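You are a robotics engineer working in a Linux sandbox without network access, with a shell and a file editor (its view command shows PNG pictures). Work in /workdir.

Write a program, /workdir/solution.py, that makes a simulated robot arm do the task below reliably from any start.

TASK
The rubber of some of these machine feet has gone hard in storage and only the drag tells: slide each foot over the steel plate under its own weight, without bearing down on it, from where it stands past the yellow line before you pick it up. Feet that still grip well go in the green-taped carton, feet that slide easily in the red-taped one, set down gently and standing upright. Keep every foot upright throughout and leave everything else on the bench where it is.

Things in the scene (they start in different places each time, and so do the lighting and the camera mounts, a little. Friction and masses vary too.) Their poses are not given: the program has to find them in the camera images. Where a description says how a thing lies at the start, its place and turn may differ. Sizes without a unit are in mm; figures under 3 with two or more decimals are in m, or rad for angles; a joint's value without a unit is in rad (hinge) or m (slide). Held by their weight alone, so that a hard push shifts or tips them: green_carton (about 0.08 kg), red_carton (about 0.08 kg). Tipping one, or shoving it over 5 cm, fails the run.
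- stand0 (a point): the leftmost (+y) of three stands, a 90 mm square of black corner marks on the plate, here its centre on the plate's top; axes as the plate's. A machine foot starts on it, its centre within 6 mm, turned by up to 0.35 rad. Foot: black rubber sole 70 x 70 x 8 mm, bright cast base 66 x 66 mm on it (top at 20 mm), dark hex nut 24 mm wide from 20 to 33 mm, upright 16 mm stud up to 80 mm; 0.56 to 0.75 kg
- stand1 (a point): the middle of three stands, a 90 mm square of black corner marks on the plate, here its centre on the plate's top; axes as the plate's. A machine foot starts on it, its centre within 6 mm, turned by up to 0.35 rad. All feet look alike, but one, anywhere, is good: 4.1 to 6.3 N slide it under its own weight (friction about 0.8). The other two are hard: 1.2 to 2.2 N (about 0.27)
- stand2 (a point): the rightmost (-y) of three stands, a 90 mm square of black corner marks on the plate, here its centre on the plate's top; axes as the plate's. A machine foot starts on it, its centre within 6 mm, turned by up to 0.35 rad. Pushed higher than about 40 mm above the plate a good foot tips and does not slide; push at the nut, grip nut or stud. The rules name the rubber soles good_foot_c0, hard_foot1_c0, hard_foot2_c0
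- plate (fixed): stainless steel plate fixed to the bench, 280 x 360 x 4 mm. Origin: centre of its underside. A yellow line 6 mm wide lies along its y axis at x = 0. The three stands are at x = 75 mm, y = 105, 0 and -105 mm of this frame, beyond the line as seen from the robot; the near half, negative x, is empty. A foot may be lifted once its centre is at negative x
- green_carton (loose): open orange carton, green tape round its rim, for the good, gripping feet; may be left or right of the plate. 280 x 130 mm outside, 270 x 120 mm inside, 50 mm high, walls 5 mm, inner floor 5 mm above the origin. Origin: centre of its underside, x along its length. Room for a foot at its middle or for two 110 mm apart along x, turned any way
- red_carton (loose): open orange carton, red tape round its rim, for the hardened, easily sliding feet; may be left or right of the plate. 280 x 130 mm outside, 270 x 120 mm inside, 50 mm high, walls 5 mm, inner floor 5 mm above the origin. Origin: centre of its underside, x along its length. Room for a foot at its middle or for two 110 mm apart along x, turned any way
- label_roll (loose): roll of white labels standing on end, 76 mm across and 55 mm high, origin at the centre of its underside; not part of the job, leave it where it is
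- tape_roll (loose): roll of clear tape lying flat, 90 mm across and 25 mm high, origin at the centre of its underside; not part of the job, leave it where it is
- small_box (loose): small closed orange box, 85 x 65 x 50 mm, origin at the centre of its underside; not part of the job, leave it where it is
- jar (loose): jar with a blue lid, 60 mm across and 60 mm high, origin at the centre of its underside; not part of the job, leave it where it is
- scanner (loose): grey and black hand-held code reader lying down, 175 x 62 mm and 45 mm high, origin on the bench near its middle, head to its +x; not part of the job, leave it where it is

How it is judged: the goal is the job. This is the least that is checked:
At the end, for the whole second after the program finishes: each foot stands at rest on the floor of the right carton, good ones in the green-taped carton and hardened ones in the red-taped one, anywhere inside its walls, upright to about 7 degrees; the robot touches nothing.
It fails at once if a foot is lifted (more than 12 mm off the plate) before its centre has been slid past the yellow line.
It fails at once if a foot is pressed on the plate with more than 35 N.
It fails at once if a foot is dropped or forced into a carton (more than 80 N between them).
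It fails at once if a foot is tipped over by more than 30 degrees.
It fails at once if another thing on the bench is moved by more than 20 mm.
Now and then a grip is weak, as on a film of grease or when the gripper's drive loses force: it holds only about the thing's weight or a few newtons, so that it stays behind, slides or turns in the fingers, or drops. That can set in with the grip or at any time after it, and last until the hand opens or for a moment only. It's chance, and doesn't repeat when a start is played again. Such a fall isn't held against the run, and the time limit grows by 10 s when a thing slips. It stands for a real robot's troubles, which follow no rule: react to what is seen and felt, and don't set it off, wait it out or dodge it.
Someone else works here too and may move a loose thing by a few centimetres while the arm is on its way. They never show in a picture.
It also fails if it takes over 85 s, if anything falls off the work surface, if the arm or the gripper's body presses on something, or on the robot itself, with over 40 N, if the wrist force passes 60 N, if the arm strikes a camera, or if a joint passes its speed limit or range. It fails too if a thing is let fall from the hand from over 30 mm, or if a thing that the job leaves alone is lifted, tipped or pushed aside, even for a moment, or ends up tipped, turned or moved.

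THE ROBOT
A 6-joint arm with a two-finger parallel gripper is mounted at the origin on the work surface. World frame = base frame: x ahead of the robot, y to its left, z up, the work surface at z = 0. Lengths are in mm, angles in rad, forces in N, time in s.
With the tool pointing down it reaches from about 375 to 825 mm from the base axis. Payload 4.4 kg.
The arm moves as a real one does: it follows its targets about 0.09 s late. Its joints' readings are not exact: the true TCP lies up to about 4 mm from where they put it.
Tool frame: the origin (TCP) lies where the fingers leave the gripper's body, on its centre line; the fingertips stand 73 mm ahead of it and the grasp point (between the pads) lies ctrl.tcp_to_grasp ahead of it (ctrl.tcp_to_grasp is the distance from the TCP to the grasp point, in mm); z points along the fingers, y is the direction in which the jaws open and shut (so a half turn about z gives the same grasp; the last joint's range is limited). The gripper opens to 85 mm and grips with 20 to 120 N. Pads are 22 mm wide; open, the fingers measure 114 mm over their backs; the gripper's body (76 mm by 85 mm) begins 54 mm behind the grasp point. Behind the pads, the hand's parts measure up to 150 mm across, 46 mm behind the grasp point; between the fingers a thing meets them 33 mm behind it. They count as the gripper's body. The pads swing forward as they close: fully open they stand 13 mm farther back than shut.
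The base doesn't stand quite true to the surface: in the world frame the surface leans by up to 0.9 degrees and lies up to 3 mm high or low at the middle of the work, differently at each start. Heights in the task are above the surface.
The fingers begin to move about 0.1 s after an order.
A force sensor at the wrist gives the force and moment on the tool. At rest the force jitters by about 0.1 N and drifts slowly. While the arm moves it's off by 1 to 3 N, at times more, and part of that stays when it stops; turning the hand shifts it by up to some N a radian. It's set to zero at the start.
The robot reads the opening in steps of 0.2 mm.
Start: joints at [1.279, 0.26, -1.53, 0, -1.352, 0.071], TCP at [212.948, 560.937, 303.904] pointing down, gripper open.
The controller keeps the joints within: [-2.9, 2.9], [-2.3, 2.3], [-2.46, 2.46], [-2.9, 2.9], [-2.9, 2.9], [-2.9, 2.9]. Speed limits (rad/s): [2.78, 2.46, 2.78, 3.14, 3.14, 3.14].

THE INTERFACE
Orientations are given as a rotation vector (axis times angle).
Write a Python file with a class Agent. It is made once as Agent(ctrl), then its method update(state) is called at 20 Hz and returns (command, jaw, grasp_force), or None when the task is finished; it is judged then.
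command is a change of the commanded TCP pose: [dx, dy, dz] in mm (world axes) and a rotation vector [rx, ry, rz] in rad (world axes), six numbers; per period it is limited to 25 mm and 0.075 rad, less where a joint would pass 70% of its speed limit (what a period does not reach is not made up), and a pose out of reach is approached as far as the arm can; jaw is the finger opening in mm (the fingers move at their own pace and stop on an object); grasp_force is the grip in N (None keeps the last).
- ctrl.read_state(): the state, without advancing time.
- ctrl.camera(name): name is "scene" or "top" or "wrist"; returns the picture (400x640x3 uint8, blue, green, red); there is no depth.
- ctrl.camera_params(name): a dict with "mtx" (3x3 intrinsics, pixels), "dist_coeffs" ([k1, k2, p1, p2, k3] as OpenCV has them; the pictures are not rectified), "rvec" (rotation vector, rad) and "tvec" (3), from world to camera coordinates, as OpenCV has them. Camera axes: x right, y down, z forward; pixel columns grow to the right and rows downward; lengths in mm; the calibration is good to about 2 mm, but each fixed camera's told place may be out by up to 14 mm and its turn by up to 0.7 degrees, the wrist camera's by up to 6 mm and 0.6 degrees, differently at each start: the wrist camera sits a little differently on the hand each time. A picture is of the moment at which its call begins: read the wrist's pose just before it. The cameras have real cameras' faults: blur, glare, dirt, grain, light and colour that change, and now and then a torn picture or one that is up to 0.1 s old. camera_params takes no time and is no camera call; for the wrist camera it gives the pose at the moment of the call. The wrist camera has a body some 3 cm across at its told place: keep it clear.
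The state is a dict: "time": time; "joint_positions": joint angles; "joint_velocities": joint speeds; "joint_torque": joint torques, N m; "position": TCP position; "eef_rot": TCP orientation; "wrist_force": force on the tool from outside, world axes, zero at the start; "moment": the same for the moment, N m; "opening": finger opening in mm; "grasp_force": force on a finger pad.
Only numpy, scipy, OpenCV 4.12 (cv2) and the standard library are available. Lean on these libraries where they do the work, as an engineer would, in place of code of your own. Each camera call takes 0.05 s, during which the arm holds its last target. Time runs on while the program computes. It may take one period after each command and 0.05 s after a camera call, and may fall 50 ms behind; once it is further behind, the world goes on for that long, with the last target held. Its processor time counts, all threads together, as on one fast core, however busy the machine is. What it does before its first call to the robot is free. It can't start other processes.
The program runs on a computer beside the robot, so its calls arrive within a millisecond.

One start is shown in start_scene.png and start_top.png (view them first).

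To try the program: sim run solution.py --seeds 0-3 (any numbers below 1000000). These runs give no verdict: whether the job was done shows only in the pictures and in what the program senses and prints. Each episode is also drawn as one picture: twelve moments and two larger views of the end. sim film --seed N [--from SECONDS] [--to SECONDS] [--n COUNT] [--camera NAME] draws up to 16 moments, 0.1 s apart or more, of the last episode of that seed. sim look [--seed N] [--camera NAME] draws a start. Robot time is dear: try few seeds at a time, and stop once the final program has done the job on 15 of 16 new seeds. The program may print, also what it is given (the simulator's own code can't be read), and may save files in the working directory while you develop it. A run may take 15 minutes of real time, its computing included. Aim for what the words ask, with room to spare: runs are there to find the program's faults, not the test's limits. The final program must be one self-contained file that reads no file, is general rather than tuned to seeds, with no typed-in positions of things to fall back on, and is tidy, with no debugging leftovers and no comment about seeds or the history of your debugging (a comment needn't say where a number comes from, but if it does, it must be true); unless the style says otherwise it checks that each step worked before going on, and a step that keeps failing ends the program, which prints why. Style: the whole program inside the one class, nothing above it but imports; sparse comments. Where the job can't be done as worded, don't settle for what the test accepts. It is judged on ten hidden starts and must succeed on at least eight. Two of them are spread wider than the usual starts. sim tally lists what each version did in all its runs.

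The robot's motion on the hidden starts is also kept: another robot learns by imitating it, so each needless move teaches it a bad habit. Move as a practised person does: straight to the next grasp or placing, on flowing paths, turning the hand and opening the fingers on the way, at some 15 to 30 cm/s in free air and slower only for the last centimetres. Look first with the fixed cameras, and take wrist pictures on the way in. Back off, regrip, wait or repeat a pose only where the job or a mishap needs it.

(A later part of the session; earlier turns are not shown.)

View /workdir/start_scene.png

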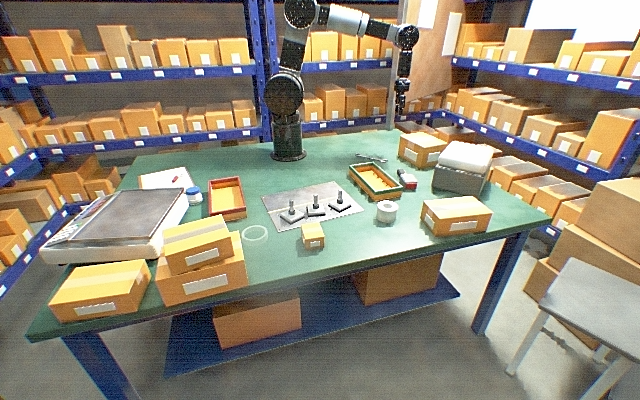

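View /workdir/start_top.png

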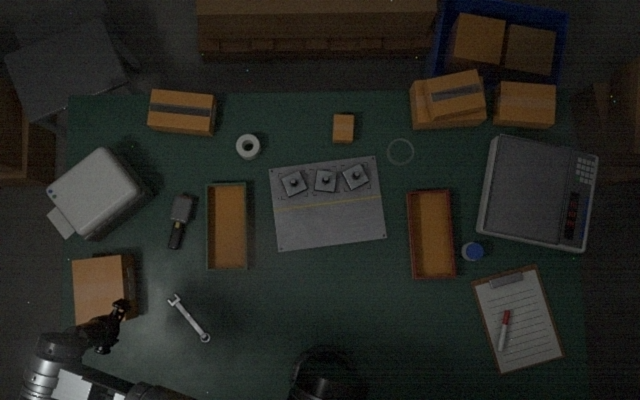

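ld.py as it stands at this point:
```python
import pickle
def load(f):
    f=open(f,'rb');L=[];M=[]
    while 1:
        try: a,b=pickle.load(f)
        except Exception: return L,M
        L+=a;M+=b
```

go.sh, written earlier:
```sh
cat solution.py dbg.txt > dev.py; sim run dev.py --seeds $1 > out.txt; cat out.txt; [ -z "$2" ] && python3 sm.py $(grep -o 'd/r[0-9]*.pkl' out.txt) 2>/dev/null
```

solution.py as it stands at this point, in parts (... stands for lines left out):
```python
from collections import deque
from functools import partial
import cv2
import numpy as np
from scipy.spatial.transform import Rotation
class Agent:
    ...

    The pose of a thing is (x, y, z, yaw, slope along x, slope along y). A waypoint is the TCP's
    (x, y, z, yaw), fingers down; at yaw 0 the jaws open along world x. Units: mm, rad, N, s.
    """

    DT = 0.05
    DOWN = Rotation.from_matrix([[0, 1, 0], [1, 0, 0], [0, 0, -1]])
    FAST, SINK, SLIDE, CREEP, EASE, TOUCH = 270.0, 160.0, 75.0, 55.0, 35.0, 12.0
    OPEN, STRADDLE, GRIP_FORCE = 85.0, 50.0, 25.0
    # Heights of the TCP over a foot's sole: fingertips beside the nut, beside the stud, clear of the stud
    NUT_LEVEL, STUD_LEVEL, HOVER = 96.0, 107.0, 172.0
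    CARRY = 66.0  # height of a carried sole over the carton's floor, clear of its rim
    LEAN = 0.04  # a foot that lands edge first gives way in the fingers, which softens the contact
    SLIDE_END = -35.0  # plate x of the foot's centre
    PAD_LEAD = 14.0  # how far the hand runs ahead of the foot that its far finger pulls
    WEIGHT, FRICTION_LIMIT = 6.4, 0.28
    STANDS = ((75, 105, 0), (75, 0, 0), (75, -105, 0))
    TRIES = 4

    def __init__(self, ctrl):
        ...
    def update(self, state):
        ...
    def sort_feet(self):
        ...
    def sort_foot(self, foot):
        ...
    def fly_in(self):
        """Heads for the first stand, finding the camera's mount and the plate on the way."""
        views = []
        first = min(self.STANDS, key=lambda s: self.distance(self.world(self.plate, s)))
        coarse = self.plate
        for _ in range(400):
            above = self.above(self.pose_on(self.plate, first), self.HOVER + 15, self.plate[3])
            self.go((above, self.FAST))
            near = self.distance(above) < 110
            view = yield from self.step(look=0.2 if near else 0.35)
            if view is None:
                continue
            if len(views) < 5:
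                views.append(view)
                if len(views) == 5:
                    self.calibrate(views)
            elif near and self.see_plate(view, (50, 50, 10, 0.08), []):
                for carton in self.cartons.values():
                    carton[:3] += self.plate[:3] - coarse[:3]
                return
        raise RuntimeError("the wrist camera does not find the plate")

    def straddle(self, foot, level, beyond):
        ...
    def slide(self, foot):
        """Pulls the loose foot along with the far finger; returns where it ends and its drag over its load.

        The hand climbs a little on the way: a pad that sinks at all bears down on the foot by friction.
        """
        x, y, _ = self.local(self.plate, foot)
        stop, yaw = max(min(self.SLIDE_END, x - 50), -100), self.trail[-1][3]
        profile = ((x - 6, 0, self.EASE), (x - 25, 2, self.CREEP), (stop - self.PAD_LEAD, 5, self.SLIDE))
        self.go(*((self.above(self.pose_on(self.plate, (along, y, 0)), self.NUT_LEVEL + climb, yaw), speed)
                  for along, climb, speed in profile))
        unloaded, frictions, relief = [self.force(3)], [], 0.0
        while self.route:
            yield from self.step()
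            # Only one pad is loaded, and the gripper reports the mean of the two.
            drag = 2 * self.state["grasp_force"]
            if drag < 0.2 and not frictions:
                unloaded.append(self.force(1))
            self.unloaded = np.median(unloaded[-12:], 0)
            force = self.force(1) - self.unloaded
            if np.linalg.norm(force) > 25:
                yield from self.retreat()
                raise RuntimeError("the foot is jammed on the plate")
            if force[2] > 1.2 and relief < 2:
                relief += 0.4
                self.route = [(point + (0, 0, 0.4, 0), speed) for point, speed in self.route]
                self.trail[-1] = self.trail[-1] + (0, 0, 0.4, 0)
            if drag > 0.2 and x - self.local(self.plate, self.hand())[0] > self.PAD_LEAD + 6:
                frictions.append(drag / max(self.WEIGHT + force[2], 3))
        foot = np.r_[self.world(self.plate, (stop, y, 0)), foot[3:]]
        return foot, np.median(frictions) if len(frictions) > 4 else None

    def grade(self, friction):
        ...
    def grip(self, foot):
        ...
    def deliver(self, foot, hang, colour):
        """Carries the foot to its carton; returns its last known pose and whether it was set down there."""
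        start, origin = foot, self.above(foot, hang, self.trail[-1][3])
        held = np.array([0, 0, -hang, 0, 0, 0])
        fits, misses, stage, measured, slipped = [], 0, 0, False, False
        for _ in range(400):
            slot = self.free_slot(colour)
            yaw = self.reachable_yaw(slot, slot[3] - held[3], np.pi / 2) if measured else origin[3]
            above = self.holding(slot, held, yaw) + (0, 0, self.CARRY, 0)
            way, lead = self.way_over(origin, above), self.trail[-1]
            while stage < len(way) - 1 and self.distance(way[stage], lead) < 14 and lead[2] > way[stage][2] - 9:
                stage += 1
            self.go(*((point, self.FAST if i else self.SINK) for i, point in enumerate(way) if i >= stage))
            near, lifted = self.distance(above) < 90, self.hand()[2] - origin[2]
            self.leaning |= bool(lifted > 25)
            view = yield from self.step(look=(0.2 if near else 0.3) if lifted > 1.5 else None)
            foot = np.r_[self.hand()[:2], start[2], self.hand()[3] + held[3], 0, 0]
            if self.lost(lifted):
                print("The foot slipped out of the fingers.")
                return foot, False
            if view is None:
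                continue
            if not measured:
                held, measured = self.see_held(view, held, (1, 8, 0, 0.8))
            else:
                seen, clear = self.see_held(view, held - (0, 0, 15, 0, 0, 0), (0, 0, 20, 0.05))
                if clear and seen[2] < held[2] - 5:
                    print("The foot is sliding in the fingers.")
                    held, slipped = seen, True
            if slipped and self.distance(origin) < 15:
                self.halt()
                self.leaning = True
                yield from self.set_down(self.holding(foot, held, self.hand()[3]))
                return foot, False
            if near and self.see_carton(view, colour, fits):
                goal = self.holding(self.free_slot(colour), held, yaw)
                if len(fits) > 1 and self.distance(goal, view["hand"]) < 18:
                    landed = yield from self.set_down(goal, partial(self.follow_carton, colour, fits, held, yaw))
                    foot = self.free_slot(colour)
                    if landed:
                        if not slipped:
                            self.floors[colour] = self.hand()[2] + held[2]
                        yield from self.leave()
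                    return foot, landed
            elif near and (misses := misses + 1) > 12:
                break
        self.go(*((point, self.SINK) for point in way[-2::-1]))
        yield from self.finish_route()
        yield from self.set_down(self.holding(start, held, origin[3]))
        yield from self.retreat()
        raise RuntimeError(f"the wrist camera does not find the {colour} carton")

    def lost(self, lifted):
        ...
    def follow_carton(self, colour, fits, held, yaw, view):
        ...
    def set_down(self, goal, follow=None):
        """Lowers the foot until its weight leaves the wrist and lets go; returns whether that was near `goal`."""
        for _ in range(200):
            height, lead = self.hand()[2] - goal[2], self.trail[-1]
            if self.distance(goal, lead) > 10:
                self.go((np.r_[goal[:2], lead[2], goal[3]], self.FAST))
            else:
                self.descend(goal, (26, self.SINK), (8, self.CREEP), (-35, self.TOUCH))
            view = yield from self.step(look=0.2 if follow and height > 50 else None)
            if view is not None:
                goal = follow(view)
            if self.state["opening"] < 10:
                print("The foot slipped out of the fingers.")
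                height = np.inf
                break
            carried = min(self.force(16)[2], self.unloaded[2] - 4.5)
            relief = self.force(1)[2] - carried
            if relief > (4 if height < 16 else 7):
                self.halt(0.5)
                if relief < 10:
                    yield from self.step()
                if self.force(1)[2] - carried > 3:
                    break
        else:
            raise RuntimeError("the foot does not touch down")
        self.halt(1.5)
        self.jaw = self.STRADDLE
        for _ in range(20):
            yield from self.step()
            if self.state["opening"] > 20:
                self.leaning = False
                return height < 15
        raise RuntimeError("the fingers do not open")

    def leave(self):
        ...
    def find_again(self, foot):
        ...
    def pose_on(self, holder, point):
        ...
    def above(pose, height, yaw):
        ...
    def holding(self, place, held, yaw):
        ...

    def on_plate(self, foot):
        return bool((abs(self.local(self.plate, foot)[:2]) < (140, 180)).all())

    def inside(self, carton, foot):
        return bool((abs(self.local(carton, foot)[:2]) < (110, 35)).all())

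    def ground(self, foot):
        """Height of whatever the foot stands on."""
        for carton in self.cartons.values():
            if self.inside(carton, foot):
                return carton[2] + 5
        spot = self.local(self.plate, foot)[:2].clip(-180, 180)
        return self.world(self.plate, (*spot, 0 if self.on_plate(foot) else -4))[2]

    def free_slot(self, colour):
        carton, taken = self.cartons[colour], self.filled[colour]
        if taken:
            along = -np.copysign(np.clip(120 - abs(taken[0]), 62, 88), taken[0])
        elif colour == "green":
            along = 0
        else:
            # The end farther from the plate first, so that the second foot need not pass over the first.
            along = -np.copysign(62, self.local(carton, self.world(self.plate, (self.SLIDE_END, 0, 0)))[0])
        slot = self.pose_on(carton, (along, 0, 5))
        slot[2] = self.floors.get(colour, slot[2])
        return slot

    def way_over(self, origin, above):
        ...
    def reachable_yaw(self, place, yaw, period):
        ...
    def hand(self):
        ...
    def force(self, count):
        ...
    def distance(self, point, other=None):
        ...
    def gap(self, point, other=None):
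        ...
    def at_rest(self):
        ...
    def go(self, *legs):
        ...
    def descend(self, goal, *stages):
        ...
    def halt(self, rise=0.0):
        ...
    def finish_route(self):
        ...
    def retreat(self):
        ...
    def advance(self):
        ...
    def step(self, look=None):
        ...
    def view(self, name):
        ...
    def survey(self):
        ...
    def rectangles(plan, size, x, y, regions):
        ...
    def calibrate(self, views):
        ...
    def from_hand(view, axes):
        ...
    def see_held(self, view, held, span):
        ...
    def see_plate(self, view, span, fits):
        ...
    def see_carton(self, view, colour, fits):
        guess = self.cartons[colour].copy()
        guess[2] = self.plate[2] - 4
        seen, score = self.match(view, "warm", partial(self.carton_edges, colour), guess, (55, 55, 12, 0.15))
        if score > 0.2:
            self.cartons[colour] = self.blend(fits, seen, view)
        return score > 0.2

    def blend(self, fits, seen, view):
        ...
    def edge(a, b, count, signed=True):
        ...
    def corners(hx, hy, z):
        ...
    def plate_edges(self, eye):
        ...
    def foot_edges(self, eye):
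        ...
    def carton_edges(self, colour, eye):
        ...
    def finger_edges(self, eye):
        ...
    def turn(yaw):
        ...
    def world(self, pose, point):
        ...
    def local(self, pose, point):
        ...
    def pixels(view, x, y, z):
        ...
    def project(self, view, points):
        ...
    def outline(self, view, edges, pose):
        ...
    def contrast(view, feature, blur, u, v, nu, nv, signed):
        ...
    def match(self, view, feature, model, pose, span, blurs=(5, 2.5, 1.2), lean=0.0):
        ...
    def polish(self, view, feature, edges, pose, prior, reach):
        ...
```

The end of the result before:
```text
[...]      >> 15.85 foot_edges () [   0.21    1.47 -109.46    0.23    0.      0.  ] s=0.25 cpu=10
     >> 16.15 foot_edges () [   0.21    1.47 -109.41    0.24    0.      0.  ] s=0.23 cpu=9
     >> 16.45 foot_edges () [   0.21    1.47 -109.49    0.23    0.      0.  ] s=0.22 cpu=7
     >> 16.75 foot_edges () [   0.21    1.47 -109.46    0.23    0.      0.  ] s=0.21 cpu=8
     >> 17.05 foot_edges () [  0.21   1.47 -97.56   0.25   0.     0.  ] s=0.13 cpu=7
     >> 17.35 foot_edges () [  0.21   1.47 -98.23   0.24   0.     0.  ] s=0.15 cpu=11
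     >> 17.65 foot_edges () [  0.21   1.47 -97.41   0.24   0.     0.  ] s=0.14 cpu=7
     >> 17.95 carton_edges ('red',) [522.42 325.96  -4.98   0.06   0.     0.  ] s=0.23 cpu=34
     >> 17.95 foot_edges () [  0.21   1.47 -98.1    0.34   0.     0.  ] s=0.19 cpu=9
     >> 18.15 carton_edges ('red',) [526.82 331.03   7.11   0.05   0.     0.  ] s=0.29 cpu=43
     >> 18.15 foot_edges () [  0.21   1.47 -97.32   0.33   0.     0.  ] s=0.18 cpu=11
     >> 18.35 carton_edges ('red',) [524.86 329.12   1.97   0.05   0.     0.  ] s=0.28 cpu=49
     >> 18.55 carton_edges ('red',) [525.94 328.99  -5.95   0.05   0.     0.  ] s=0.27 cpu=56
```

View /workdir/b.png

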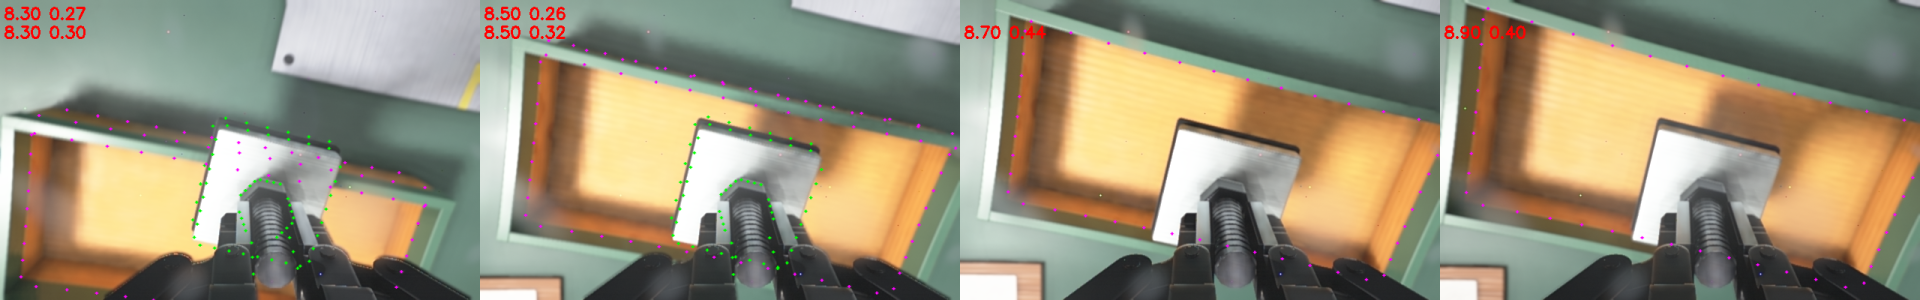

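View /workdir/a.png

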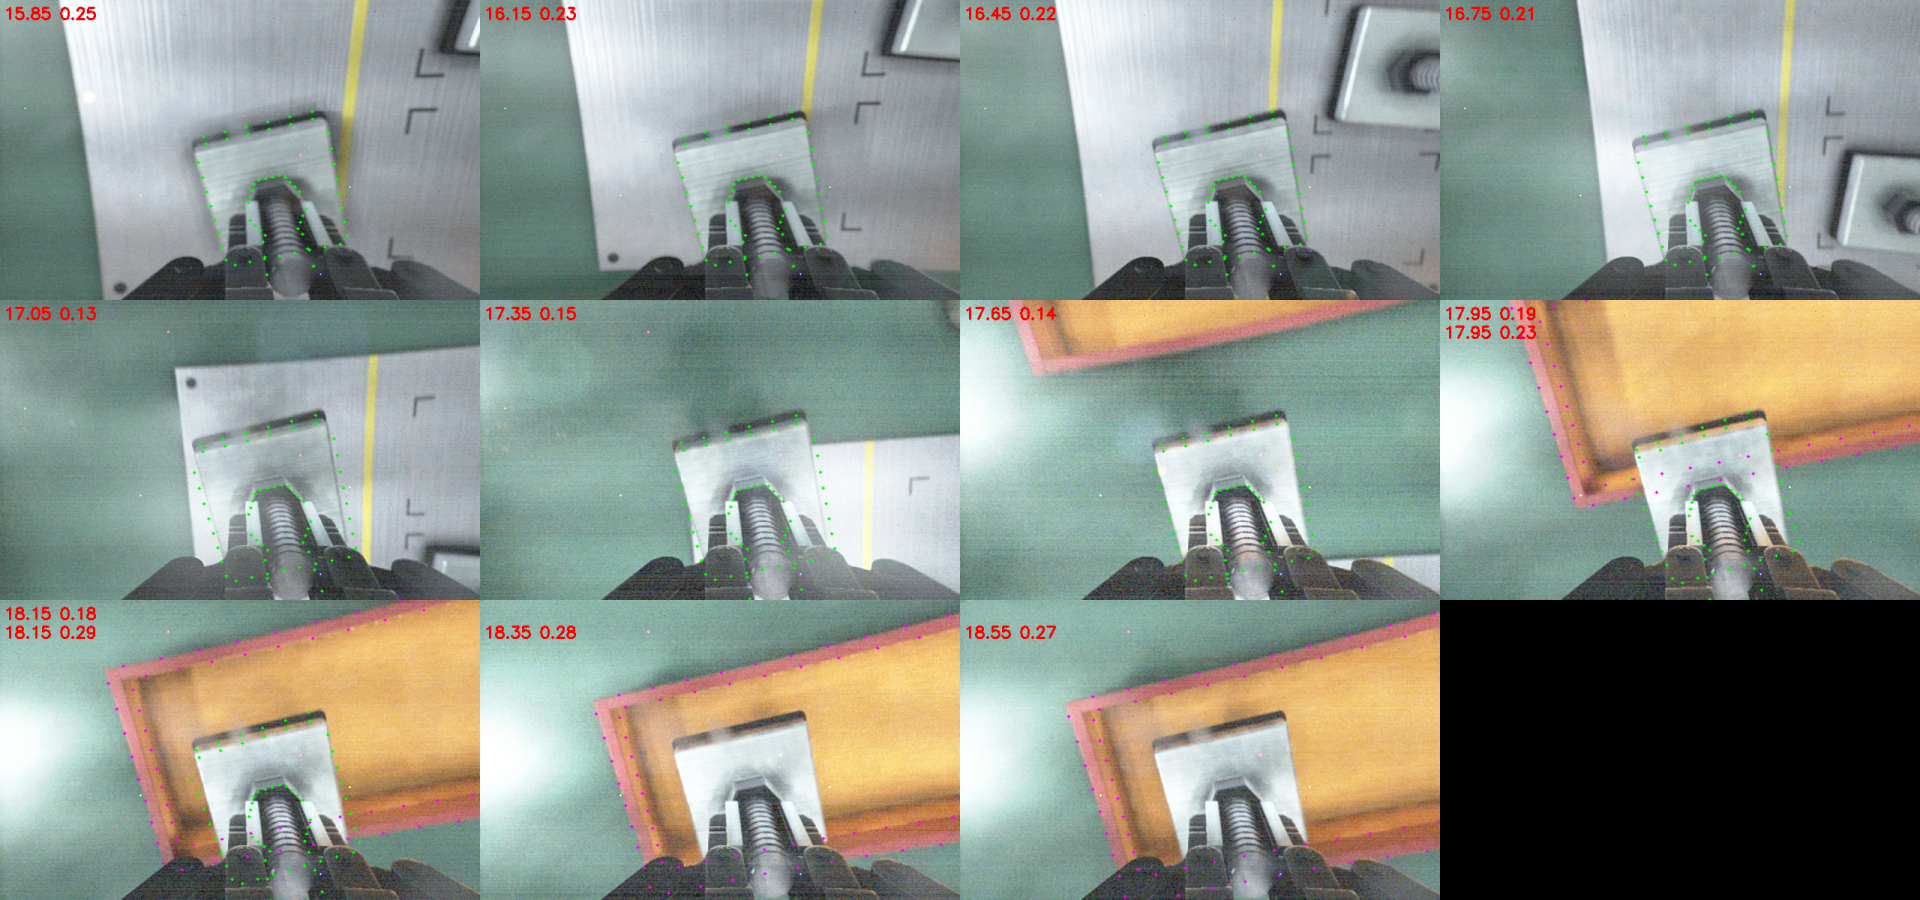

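```bash
cd /workdir; python3 - <<'E'
s=open('solution.py').read()
def rep(a,b):
    global s
    assert s.count(a)==1,a
    s=s.replace(a,b)
s=s.replace('"ZX"','"ZY"')
rep("35.0, 12.0","35.0, 10.0")
rep("96.0, 107.0","95.0, 107.0")
rep("self.PAD_LEAD, 5, self.SLIDE","self.PAD_LEAD, 4.5, self.SLIDE")
rep('''                    held, slipped = seen, True
''','''                    held, slipped = seen, True
                elif clear and seen[2] < held[2] - 1.5:
                    held = seen
''')
open('solution.py','w').write(s)
E
bash go.sh 8-11 | grep -v -e leave -e finish_r -e sort_feet -e drawn
```

```text
seed 8: stopped at 19.03 s: the force at the wrist passed 60 N (19.03 s)
  peaks (forces smoothed over 0.04 s; joint_speed as a share of its limit): {'wrist_N': 60.83, 'joint_speed': 0.28}; upsets: ['red_carton was moved 16 mm at 1.8 s']
  printed:
    d/r19409.pkl
    Friction 0.44: to the green carton.
    Friction 0.16: to the red carton.
seed 9: ran (31.45 s)
  peaks (forces smoothed over 0.04 s; joint_speed as a share of its limit): {'wrist_N': 16.93, 'joint_speed': 0.27}; upsets: ['red_carton was moved 22 mm at 7.8 s']
  printed:
    d/r19408.pkl
    Friction 0.17: to the red carton.
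    Friction 0.13: to the red carton.
    Friction 0.45: to the green carton.
    Done: all three feet are sorted.
    mount [ 0.5 -2.5  0.2]
seed 10: stopped at 18.91 s: the force at the wrist passed 60 N (18.91 s)
  peaks (forces smoothed over 0.04 s; joint_speed as a share of its limit): {'wrist_N': 61.71, 'joint_speed': 0.34}
  printed:
    d/r19411.pkl
    Friction 0.44: to the green carton.
    Friction 0.17: to the red carton.
seed 11: stopped at 9.64 s: the force at the wrist passed 60 N (9.64 s)
  peaks (forces smoothed over 0.04 s; joint_speed as a share of its limit): {'wrist_N': 61.52, 'joint_speed': 0.28}
  printed:
    d/r19407.pkl
    Friction 0.14: to the red carton.
4 run
== d/r19409.pkl
fly_in     0.00 2.40s Fz[-1.2 0.5] Fxy 2.0 finger[47]
straddle   2.40 1.05s Fz[-1.3 1.5] Fxy 1.9 plate[45, 47, 50] foot[50, 47, 46, 43]
slide      3.45 2.05s Fz[-2.4 0.3] Fxy 4.8 pad 1.95 fz -2.0 base [ 0.5 -0.1 -0.1] npress 0/25 tilt [-0.5  0. ]
grip       5.50 1.00s Fz[-3.0 1.0] Fxy 2.6
deliver    6.50 2.20s Fz[-7.3 -4.2] Fxy 4.3 hang0 111.4 vis [-0.7 -1.  -1.2 -1.4 -1.  -1.  -0.8 -0.3] foot[39, 39, 39, 36, 35, 31, 30, 31] carton[29, 39]
set_down   8.70 1.65s Fz[-7.3 10.7] Fxy 2.5 floor err 1.4 [1.  1.  0.7 0.5 0.5] [('green',)] foot[35] carton[46, 44, 43]
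straddle   10.65 2.05s Fz[-0.9 1.9] Fxy 2.2 plate[32, 52] foot[40, 46, 42, 40]
slide      12.70 2.15s Fz[-1.3 0.3] Fxy 2.2 pad 0.88 fz -0.9 base [ 0.8 -0.  -0.1] npress 0/23 tilt [-0.7 -0.2]
grip       14.85 0.95s Fz[-1.6 0.8] Fxy 1.2
deliver    15.80 2.35s Fz[-7.8 -4.5] Fxy 4.5 hang0 110.0 vis [-0.2 -0.4 -0.  -0.2 -0.3 -0.3 -0.3 -0.5] foot[35, 38, 38, 34, 35, 34, 31, 30] carton[22]
set_down   18.15 0.90s Fz[-7.2 70.6] Fxy 8.0 floor err 8.2 [-14.3   3.4 -27.   -0.2] [('red',)] foot[30] carton[31, 33, 27]
== d/r19408.pkl
fly_in     0.00 2.30s Fz[-1.1 1.4] Fxy 1.5 finger[45]
straddle   2.30 1.00s Fz[-0.8 1.5] Fxy 1.9 plate[42, 43, 45] foot[43, 44, 42, 40]
slide      3.30 2.05s Fz[-1.6 0.4] Fxy 1.6 pad 0.94 fz -1.1 base [ 0.1  0.3 -0.3] npress 0/22 tilt [-0.4  0.2]
grip       5.35 0.95s Fz[-1.5 3.4] Fxy 7.9
deliver    6.30 2.35s Fz[-8.5 -4.7] Fxy 4.4 hang0 109.8 vis [-0.3  0.2 -0.1  0.1  0.2  0.3  0.1  0.1] foot[25, 27, 34, 27, 26, 25, 24, 23] carton[27, 25]
set_down   8.65 1.60s Fz[-7.9 17.1] Fxy 3.8 floor err 3.4 [ 7.3 -0.2  0.6  1.5 -2.1] [('red',)] foot[23] carton[32, 33, 29]
straddle   10.55 2.30s Fz[-1.8 1.3] Fxy 1.9 plate[37, 43] foot[38, 41, 34, 32]
slide      12.85 2.15s Fz[-1.8 0.1] Fxy 2.4 pad 0.74 fz -0.9 base [ 0.1  0.1 -0.3] npress 0/25 tilt [-0.6  0.1]
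grip       15.00 0.95s Fz[-1.2 3.3] Fxy 7.8
deliver    15.95 1.40s Fz[-7.6 -5.2] Fxy 4.2 hang0 109.9 vis [-0.3 -0.2 -0.2 -0.4 -0.4] foot[24, 26, 29, 29, 26] carton[22]
set_down   17.35 2.20s Fz[-7.7 15.2] Fxy 2.8 floor err 19.4 [-19.4 -17.5 -17.5 -15.6] [('red',)] foot[24] carton[26, 30, 26]
straddle   19.85 2.25s Fz[-1.3 1.8] Fxy 1.2 plate[28, 33] foot[33, 46, 46, 45]
slide      22.10 2.05s Fz[-3.2 0.3] Fxy 3.7 pad 1.92 fz -2.3 base [-0.1 -0.1 -0.2] npress 0/25 tilt [-0.5  0.1]
grip       24.15 0.95s Fz[-2.5 8.4] Fxy 11.0
deliver    25.10 1.70s Fz[-7.1 -4.8] Fxy 5.2 hang0 110.0 vis [-0.4 -0.3 -0.5 -0.5 -0.7 -0.6] foot[29, 30, 37, 28, 32, 33] carton[43]
set_down   26.80 2.30s Fz[-7.6 13.1] Fxy 4.5 floor err -4.4 [ 6.9 -1.1  4.1  3.4] [('green',)] foot[32] carton[39, 38, 43]
== d/r19411.pkl
fly_in     0.00 2.35s Fz[-0.8 1.4] Fxy 2.0 finger[62]
straddle   2.35 1.00s Fz[-1.3 1.3] Fxy 1.3 plate[38, 41, 37] foot[51, 40, 46, 45]
slide      3.35 2.10s Fz[-2.5 0.7] Fxy 5.9 pad 1.95 fz -2.0 base [ 0.3 -0.1 -0.1] npress 0/26 tilt [-0.5  0.7]
grip       5.45 1.00s Fz[-3.4 0.4] Fxy 2.2
deliver    6.45 2.20s Fz[-7.4 -5.1] Fxy 4.8 hang0 112.4 vis [-0.9 -1.2 -1.  -0.7 -0.7 -0.7 -1.2 -1.2] foot[41, 42, 44, 45, 44, 38, 36, 37] carton[39, 41]
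set_down   8.65 1.80s Fz[-7.9 13.4] Fxy 4.4 floor err -0.2 [ 3.3  4.1 -1.3 -1.4 -1. ] [('green',)] foot[35] carton[33, 50, 50]
straddle   10.75 1.60s Fz[-1.4 2.0] Fxy 2.2 plate[48, 47] foot[29, 48, 49, 49]
slide      12.35 2.15s Fz[-2.2 0.3] Fxy 2.6 pad 0.90 fz -1.0 base [ 0.2 -0.2 -0.1] npress 0/27 tilt [-0.6  0.7]
grip       14.50 1.00s Fz[-1.4 0.1] Fxy 2.5
deliver    15.50 2.60s Fz[-8.3 -5.2] Fxy 3.1 hang0 111.9 vis [-0.7 -1.  -0.8 -0.7 -0.7 -1.1 -1.1 -1.1 -0.8] foot[37, 38, 41, 42, 41, 36, 36, 34, 36] carton[32]
set_down   18.10 0.85s Fz[-9.2 71.1] Fxy 13.3 floor err -0.2 [  2.3   3.  -13.8  -4.6] [('red',)] foot[36] carton[27, 30, 35]
== d/r19407.pkl
fly_in     0.00 2.65s Fz[-1.0 1.3] Fxy 1.3 finger[66]
straddle   2.65 1.05s Fz[-1.5 2.1] Fxy 2.2 plate[43, 49, 51] foot[41, 41, 42, 40]
slide      3.70 2.00s Fz[-1.5 0.7] Fxy 1.5 pad 0.79 fz -0.8 base [ 0.1 -0.  -0. ] npress 0/21 tilt [0.3 0.5]
grip       5.70 0.95s Fz[-1.0 1.2] Fxy 1.7
deliver    6.65 2.25s Fz[-8.6 -4.7] Fxy 4.7 hang0 110.0 vis [-0.3 -0.6 -0.7 -0.8 -0.7 -0.7 -0.3 -0.7] foot[39, 41, 45, 45, 46, 43, 40, 43] carton[30, 36]
set_down   8.90 0.75s Fz[-7.5 30.0] Fxy 13.3 floor err 5.8 [ 11.3  -8.3 -28.8 -17.3  -1.8] [('red',)] foot[44] carton[37, 35, 39]
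```

```bash
cd /workdir; python3 an.py d/r19409.pkl 17.9 19 0; cp a.png b.png; python3 an.py d/r19411.pkl 17.8 19 0; cp a.png c.png;  python3 an.py d/r19408.pkl 17.1 19 0; cp a.png e.png; python3 an.py d/r19407.pkl 8.6 10 0;python3 -c "
import cv2,numpy as np
cv2.imwrite('a.png',np.vstack([cv2.imread(x+'.png') for x in 'bcea']))"
```

View /workdir/a.png

```text
     >> 17.95 carton_edges ('red',) [363.87 285.79 -14.32  -0.11   0.     0.  ] s=0.22 cpu=40
     >> 17.95 foot_edges () [  -0.14   -0.75 -109.53   -0.04    0.      0.  ] s=0.30 cpu=7
     >> 18.15 carton_edges ('red',) [378.67 279.46   3.45  -0.11   0.     0.  ] s=0.31 cpu=34
     >> 18.15 foot_edges () [  -0.14   -0.75 -109.41   -0.04    0.      0.  ] s=0.30 cpu=7
     >> 18.35 carton_edges ('red',) [368.9  277.13 -27.01  -0.11   0.     0.  ] s=0.33 cpu=35
     >> 18.55 carton_edges ('red',) [377.   278.71  -0.23  -0.12   0.     0.  ] s=0.27 cpu=48
     >> 17.90 carton_edges ('red',) [445.61 328.89   2.32  -0.02   0.     0.  ] s=0.32 cpu=31
     >> 17.90 foot_edges () [   0.28   -1.75 -111.05    0.33    0.      0.  ] s=0.36 cpu=7
     >> 18.10 carton_edges ('red',) [445.76 332.16   2.97  -0.04   0.     0.  ] s=0.27 cpu=51
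     >> 18.10 foot_edges () [   0.28   -1.75 -110.99    0.32    0.      0.  ] s=0.36 cpu=12
     >> 18.30 carton_edges ('red',) [450.19 329.66 -13.78  -0.05   0.     0.  ] s=0.30 cpu=47
     >> 18.50 carton_edges ('red',) [448.43 333.21  -4.57  -0.04   0.     0.  ] s=0.35 cpu=51
     >> 17.15 carton_edges ('red',) [ 377.84 -248.95  -19.39    0.12    0.      0.  ] s=0.22 cpu=43
     >> 17.15 foot_edges () [   0.38   -2.57 -109.47    0.3     0.      0.  ] s=0.26 cpu=7
     >> 17.35 carton_edges ('red',) [ 375.25 -258.56  -17.47    0.07    0.      0.  ] s=0.26 cpu=55
     >> 17.35 foot_edges () [   0.38   -2.57 -109.48    0.3     0.      0.  ] s=0.24 cpu=7
     >> 17.55 carton_edges ('red',) [ 378.95 -251.63  -17.46    0.08    0.      0.  ] s=0.30 cpu=55
     >> 17.75 carton_edges ('red',) [ 379.38 -250.36  -15.63    0.07    0.      0.  ] s=0.26 cpu=48
     >> 8.70 carton_edges ('red',) [ 529.94 -350.08   -8.28    0.02    0.      0.  ] s=0.36 cpu=31
     >> 8.70 foot_edges () [   0.88   -2.1  -109.27   -0.26    0.      0.  ] s=0.43 cpu=15
     >> 8.90 carton_edges ('red',) [ 523.42 -350.06  -28.77    0.02    0.      0.  ] s=0.37 cpu=36
     >> 8.90 foot_edges () [   0.88   -2.1  -109.34   -0.26    0.      0.  ] s=0.44 cpu=10
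     >> 9.10 carton_edges ('red',) [ 528.52 -350.21  -17.28    0.01    0.      0.  ] s=0.35 cpu=37
     >> 9.30 carton_edges ('red',) [ 531.68 -348.39   -1.76    0.01    0.      0.  ] s=0.39 cpu=39
```

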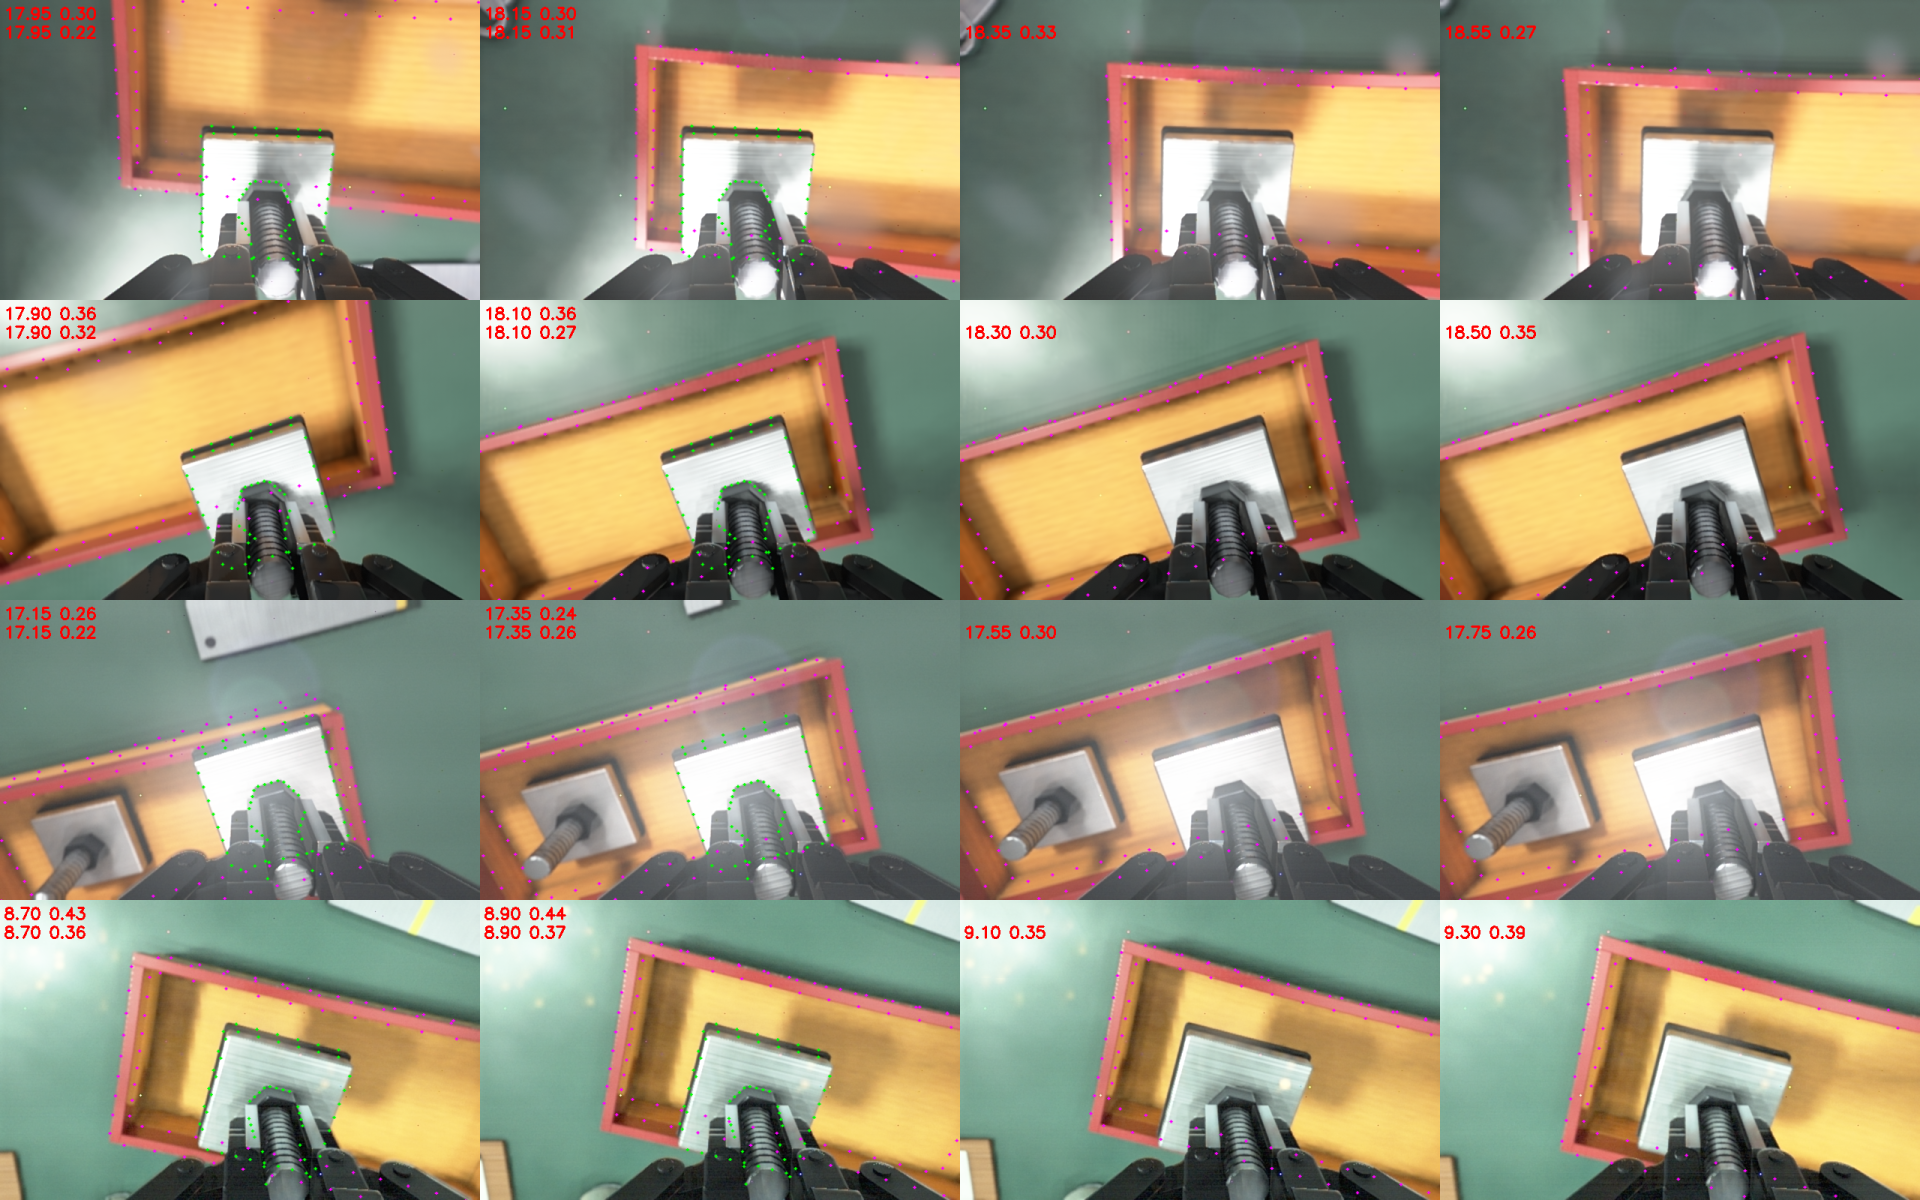

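```bash
cd /workdir; cat > fl.py <<'E'
import sys,glob,os,numpy as np,itertools,pickle
from ld import load
from solution import Agent
A=Agent.__new__(Agent);np.set_printoptions(precision=1,suppress=True,linewidth=220)
D=[]
for f in sorted(glob.glob('d/r*.pkl'),key=os.path.getmtime)[3:]:
    L,M=load(f);G=[(t,list(g)) for t,g in itertools.groupby(L,key=lambda l:l[0])];lean=2 if os.path.getmtime(f)>os.path.getmtime('d/r23550.pkl')+20 else 0
    for i,(tag,g) in enumerate(G):
        if tag=='deliver': P=g[0][1]['position'];pl=g[0][4];h=P[2]-A.world(pl,(*A.local(pl,P)[:2],0))[2]-.7
        if tag=='set_down':
            ms=[m for m in M if 'carton' in m['name'] and g[0][1]['time']-.6<m['t']<g[-1][1]['time']]
            if not ms: continue
            P=min((l[1]['position'] for l in g),key=lambda p:p[2]);truth=P[2]-h-lean*.7-5;loc=A.local(pl,P)
            w=np.array([(1+(m['view']['speed']/40)**2)**-2 for m in ms])
            print(f,'%5s'%ms[0]['args'][0],'y %4d'%loc[1],'truth %5.1f'%truth,'| flat %5.1f plane %5.1f vis %5.1f'%(pl[2]-4-truth,A.world(pl,(*loc[:2],-4))[2]-truth,np.average([m['pose'][2] for m in ms],0,w)-truth),pl[4:]*57)
            D.append((f,ms,truth,pl))
pickle.dump(D,open('fl.pkl','wb'))
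E
python3 fl.py
```

```text
d/r23544.pkl green y -410 truth  -3.8 | flat   4.8 plane   5.6 vis  -1.5 [-0.1 -0.1]
d/r23544.pkl   red y  293 truth   5.7 | flat  -4.6 plane  -3.8 vis  -3.9 [-0.2 -0.1]
d/r23544.pkl   red y  303 truth   4.7 | flat  -3.8 plane  -2.1 vis  -3.0 [-0.3  0.2]
d/r23550.pkl   red y  357 truth   4.2 | flat  -4.4 plane  -3.3 vis  -2.9 [-0.1  0.1]
d/r23550.pkl   red y  371 truth   5.1 | flat  -5.5 plane  -3.9 vis  -1.4 [-0.   0.2]
d/r23550.pkl green y -380 truth  -4.1 | flat   3.7 plane   0.0 vis   2.0 [-0.1  0.6]
d/r23547.pkl green y  325 truth   2.0 | flat   0.9 plane  -0.1 vis  -1.6 [-0.9 -0. ]
d/r23547.pkl   red y -406 truth   3.8 | flat  -0.5 plane  -2.7 vis   1.7 [-0.9 -0.2]
d/r23547.pkl   red y -420 truth   5.0 | flat  -1.8 plane  -1.1 vis   1.0 [-0.8 -0.3]
d/r23546.pkl   red y -285 truth  -1.7 | flat  -5.1 plane  -8.2 vis  -6.0 [0.6 0.3]
d/r23546.pkl   red y -278 truth  -6.6 | flat   0.3 plane  -0.9 vis  -2.4 [0.5 0.3]
d/r23546.pkl green y  326 truth  -4.3 | flat  -0.8 plane  -1.0 vis  -2.3 [0.5 0.1]
d/r5110.pkl green y  322 truth   1.7 | flat   0.7 plane   3.1 vis  -1.6 [-0.9  0.6]
d/r5110.pkl   red y -410 truth   2.3 | flat   0.3 plane  -7.2 vis   3.1 [-0.9  0.6]
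d/r5110.pkl   red y -422 truth   2.0 | flat   0.8 plane  -4.1 vis   3.9 [-0.8  0.5]
d/r5113.pkl   red y -302 truth  -4.5 | flat   4.5 plane   0.6 vis  -1.3 [-0.4  0.9]
d/r5113.pkl   red y -293 truth  -3.2 | flat   4.1 plane  -0.6 vis  -2.6 [0.1 0.9]
d/r5113.pkl green y  421 truth   5.9 | flat  -4.8 plane   0.8 vis  -1.6 [0.1 0.8]
d/r5114.pkl green y -311 truth   6.1 | flat  -5.6 plane  -4.3 vis  -5.2 [-0.5  0. ]
d/r5114.pkl   red y  321 truth   1.6 | flat  -0.8 plane   1.0 vis  -1.8 [-0.7 -0.1]
d/r5114.pkl   red y  304 truth   4.3 | flat  -3.6 plane  -2.3 vis  -1.7 [-0.7  0.1]
d/r5116.pkl green y -286 truth   2.6 | flat  -1.2 plane  -1.1 vis  -0.9 [-0.6  0.3]
d/r5116.pkl   red y  405 truth   4.1 | flat  -2.4 plane   0.4 vis  -2.4 [-0.8  0.1]
d/r5116.pkl   red y  417 truth   2.9 | flat  -1.2 plane   0.4 vis   1.5 [-0.8  0.2]
d/r19407.pkl   red y -300 truth  -3.2 | flat  -2.3 plane  -5.4 vis -22.5 [0.3 0.5]
d/r19409.pkl green y -306 truth   1.4 | flat  -1.0 plane   0.3 vis  -0.9 [-0.5  0. ]
d/r19409.pkl   red y  324 truth   0.3 | flat   0.4 plane   2.0 vis -10.3 [-0.7 -0.2]
d/r19411.pkl green y -289 truth  -1.9 | flat   1.7 plane  -2.8 vis   0.6 [-0.5  0.7]
d/r19411.pkl   red y  424 truth  -2.0 | flat   2.4 plane   7.0 vis -11.1 [-0.6  0.7]
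d/r19408.pkl   red y -302 truth   3.3 | flat  -4.5 plane  -4.0 vis  -1.9 [-0.4  0.2]
d/r19408.pkl   red y -301 truth   1.2 | flat  -1.7 plane  -1.2 vis -18.5 [-0.6  0.1]
d/r19408.pkl green y  300 truth  -1.3 | flat   0.9 plane   2.3 vis   5.0 [-0.5  0.1]
```

```bash
cd /workdir; cat > td.py <<'E'
import sys,numpy as np,itertools
from ld import load
np.set_printoptions(precision=1,suppress=True,linewidth=220)
for f in sys.argv[1:]:
    L,M=load(f)
    for t,g in itertools.groupby(L,key=lambda l:l[0]):
        if t=='set_down':
            g=list(g)[-8:];z=np.array([l[1]['position'][2] for l in g]);print(f,'dz',np.diff(z).round(2)*20,'F',np.array([l[1]['wrist_force'][2] for l in g[1:]]))
E
python3 td.py d/r1940[789].pkl d/r19411.pkl
```

```text
d/r19407.pkl dz [-125.6 -156.  -379.2 -175.6 -165.4 -145.6 -117.2] F [-5.1 -4.6 -6.9 -6.  -7.5 -7.1 30. ]
d/r19408.pkl dz [-14.  -13.8 -13.4 -11.8  -7.4  -1.    0. ] F [-6.4 -6.8 -6.9  0.1 15.6 17.1 16.8]
d/r19408.pkl dz [ -9.4 -10.  -10.2  -9.2  -6.   -0.6   0. ] F [-6.  -6.4 -6.   2.7 13.8 15.1 15.2]
d/r19408.pkl dz [-11.  -11.2 -11.   -9.8  -6.2  -0.6  -0. ] F [-6.  -5.9 -6.2  0.5 11.9 13.1 13. ]
d/r19409.pkl dz [-17.2 -15.4 -13.2  -9.8  -4.4  -0.2   0. ] F [-6.2 -6.2 -5.9  1.2 10.7 10.5 10.3]
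d/r19409.pkl dz [ -89.2 -117.2 -132.6 -129.  -108.8  -80.2  -40.2] F [-5.3 -5.7 -6.1 -6.6 -7.2 -7.2 70.6]
d/r19411.pkl dz [-10.4 -10.2 -10.   -9.8  -7.6  -4.    0. ] F [-6.2 -6.1 -6.3 -5.6  4.2 13.4 13.1]
d/r19411.pkl dz [-315.  -188.8 -197.2 -185.  -154.6 -111.   -48.6] F [-7.2 -7.  -8.  -8.5 -9.2 34.  71.1]
```

```bash
cd /workdir; python3 - <<'E'
s=open('solution.py').read()
def rep(a,b):
    global s
    assert s.count(a)==1,a
    s=s.replace(a,b)
rep("35.0, 10.0","35.0, 14.0")
rep("LEAN = 0.04","LEAN = 0.05")
rep("(26, self.SINK), (8, self.CREEP)","(30, self.SINK), (12, self.CREEP)")
rep("(4 if height < 16 else 7)","(4 if height < 18 else 7)")
rep("guess[2] = self.plate[2] - 4","guess[2] = self.bench(guess)")
rep("(55, 55, 12, 0.15)","(55, 55, 0, 0.2)")
rep('''    def ground(self''','''    def bench(self, place):
        """Height of the bench. The plate's measured slope is about half camera error, so half of it counts."""
        return self.plate[2] - 4 + 0.5 * self.local(self.plate, place)[:2] @ self.plate[4:]

    def ground(self''')
i=s.index("        for carton in self.cartons.values():\n            if self.inside(carton, foot)");j=s.index("    def free_slot")
s=s[:i]+'''        if self.on_plate(foot):
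            return self.world(self.plate, (*self.local(self.plate, foot)[:2], 0))[2]
        return self.bench(foot) + 5 * any(self.inside(carton, foot) for carton in self.cartons.values())

'''+s[j:]
rep("slot[2] = self.floors.get(colour, slot[2])","slot[2] = self.floors.get(colour, self.bench(slot) + 5)")
rep("self.pose_on(carton, (along, 0, 5))","self.pose_on(carton, (along, 0, 0))")
rep("carton[:3] += self.plate[:3] - coarse[:3]","carton[:2] += self.plate[:2] - coarse[:2]")
open('solution.py','w').write(s)
E
cat > t7.py <<'E'
from solution import *
import pickle,time
np.set_printoptions(precision=1,suppress=True,linewidth=220);cv2.setNumThreads(1)
A=Agent.__new__(Agent);rng=np.random.default_rng(0);T=[]
for f,ms,truth,pl in pickle.load(open('fl.pkl','rb')):
    A.plate=pl;R=[]
    for m in ms:
        for k in range(3):
            g=np.median([m['pose'] for m in ms],0)+np.r_[rng.uniform(-1,1,4)*(45,45,0,.15),0,0];g[2]=A.bench(g);t=time.process_time()
            p,s=A.match(dict(m['view']),'warm',partial(A.carton_edges,*m['args']),g,(55,55,0,.2));R.append((*p[:2],p[3]*57,s*100,m['view']['speed']));T.append(time.process_time()-t)
    R=np.array(R);d=R[:,:3]-np.median(R[:,:3],0);e=np.hypot(*d[:,:2].T);k=e.argmax()
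    print(f,ms[0]['args'],'max err %.1f (s %.0f v %.0f) yaw %.1f'%(e[k],R[k,3],R[k,4],abs(d[:,2]).max()),'scores',R[:,3].min().round(),np.median(R[:,3]).round())
print(np.mean(T),max(T))
E
python3 t7.py
```

```text
d/r23544.pkl ('green',) max err 2.0 (s 29 v 67) yaw 0.4 scores 28.0 31.0
d/r23544.pkl ('red',) max err 1.6 (s 39 v 169) yaw 0.6 scores 34.0 39.0
d/r23544.pkl ('red',) max err 1.0 (s 37 v 231) yaw 0.8 scores 29.0 39.0
d/r23550.pkl ('red',) max err 16.5 (s 35 v 260) yaw 0.5 scores 28.0 33.0
d/r23550.pkl ('red',) max err 5.9 (s 38 v 256) yaw 0.7 scores 35.0 39.0
d/r23550.pkl ('green',) max err 6.4 (s 30 v 253) yaw 0.4 scores 30.0 34.0
d/r23547.pkl ('green',) max err 22.7 (s 0 v 251) yaw 6.3 scores 0.0 38.0
d/r23547.pkl ('red',) max err 8.1 (s 28 v 283) yaw 0.8 scores 27.0 39.0
d/r23547.pkl ('red',) max err 1.7 (s 27 v 1) yaw 0.5 scores 26.0 30.0
d/r23546.pkl ('red',) max err 1.0 (s 29 v 281) yaw 0.7 scores 29.0 32.0
d/r23546.pkl ('red',) max err 0.9 (s 31 v 235) yaw 0.3 scores 31.0 34.0
d/r23546.pkl ('green',) max err 4.0 (s 22 v 111) yaw 0.4 scores 21.0 40.0
d/r5110.pkl ('green',) max err 6.9 (s 27 v 247) yaw 1.5 scores 27.0 38.0
d/r5110.pkl ('red',) max err 1.8 (s 41 v 124) yaw 0.2 scores 21.0 34.0
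d/r5110.pkl ('red',) max err 1.6 (s 27 v 96) yaw 2.0 scores 21.0 26.0
d/r5113.pkl ('red',) max err 5.9 (s 33 v 116) yaw 0.8 scores 25.0 35.0
d/r5113.pkl ('red',) max err 82.6 (s 29 v 271) yaw 0.4 scores 29.0 34.0
d/r5113.pkl ('green',) max err 47.1 (s 26 v 102) yaw 5.6 scores 0.0 37.0
d/r5114.pkl ('green',) max err 0.7 (s 30 v 282) yaw 0.4 scores 30.0 35.0
d/r5114.pkl ('red',) max err 6.8 (s 24 v 109) yaw 1.1 scores 23.0 28.0
d/r5114.pkl ('red',) max err 12.2 (s 33 v 143) yaw 0.3 scores 30.0 35.0
d/r5116.pkl ('green',) max err 1.0 (s 39 v 98) yaw 0.2 scores 31.0 35.0
d/r5116.pkl ('red',) max err 4.2 (s 21 v 129) yaw 0.3 scores 21.0 24.0
d/r5116.pkl ('red',) max err 7.0 (s 26 v 32) yaw 1.1 scores 21.0 28.0
d/r19407.pkl ('red',) max err 1.1 (s 36 v 149) yaw 0.4 scores 26.0 36.0
d/r19409.pkl ('green',) max err 0.8 (s 29 v 266) yaw 0.6 scores 29.0 41.0
d/r19409.pkl ('red',) max err 23.3 (s 9 v 95) yaw 2.2 scores 9.0 27.0
d/r19411.pkl ('green',) max err 13.4 (s 39 v 210) yaw 0.5 scores 31.0 37.0
d/r19411.pkl ('red',) max err 2.6 (s 30 v 93) yaw 1.0 scores 30.0 32.0
d/r19408.pkl ('red',) max err 14.6 (s 19 v 286) yaw 0.3 scores 19.0 30.0
d/r19408.pkl ('red',) max err 7.3 (s 28 v 118) yaw 2.7 scores 24.0 31.0
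d/r19408.pkl ('green',) max err 6.4 (s 36 v 39) yaw 1.4 scores 34.0 35.0
0.01764547093853429 0.028435002000000043
```

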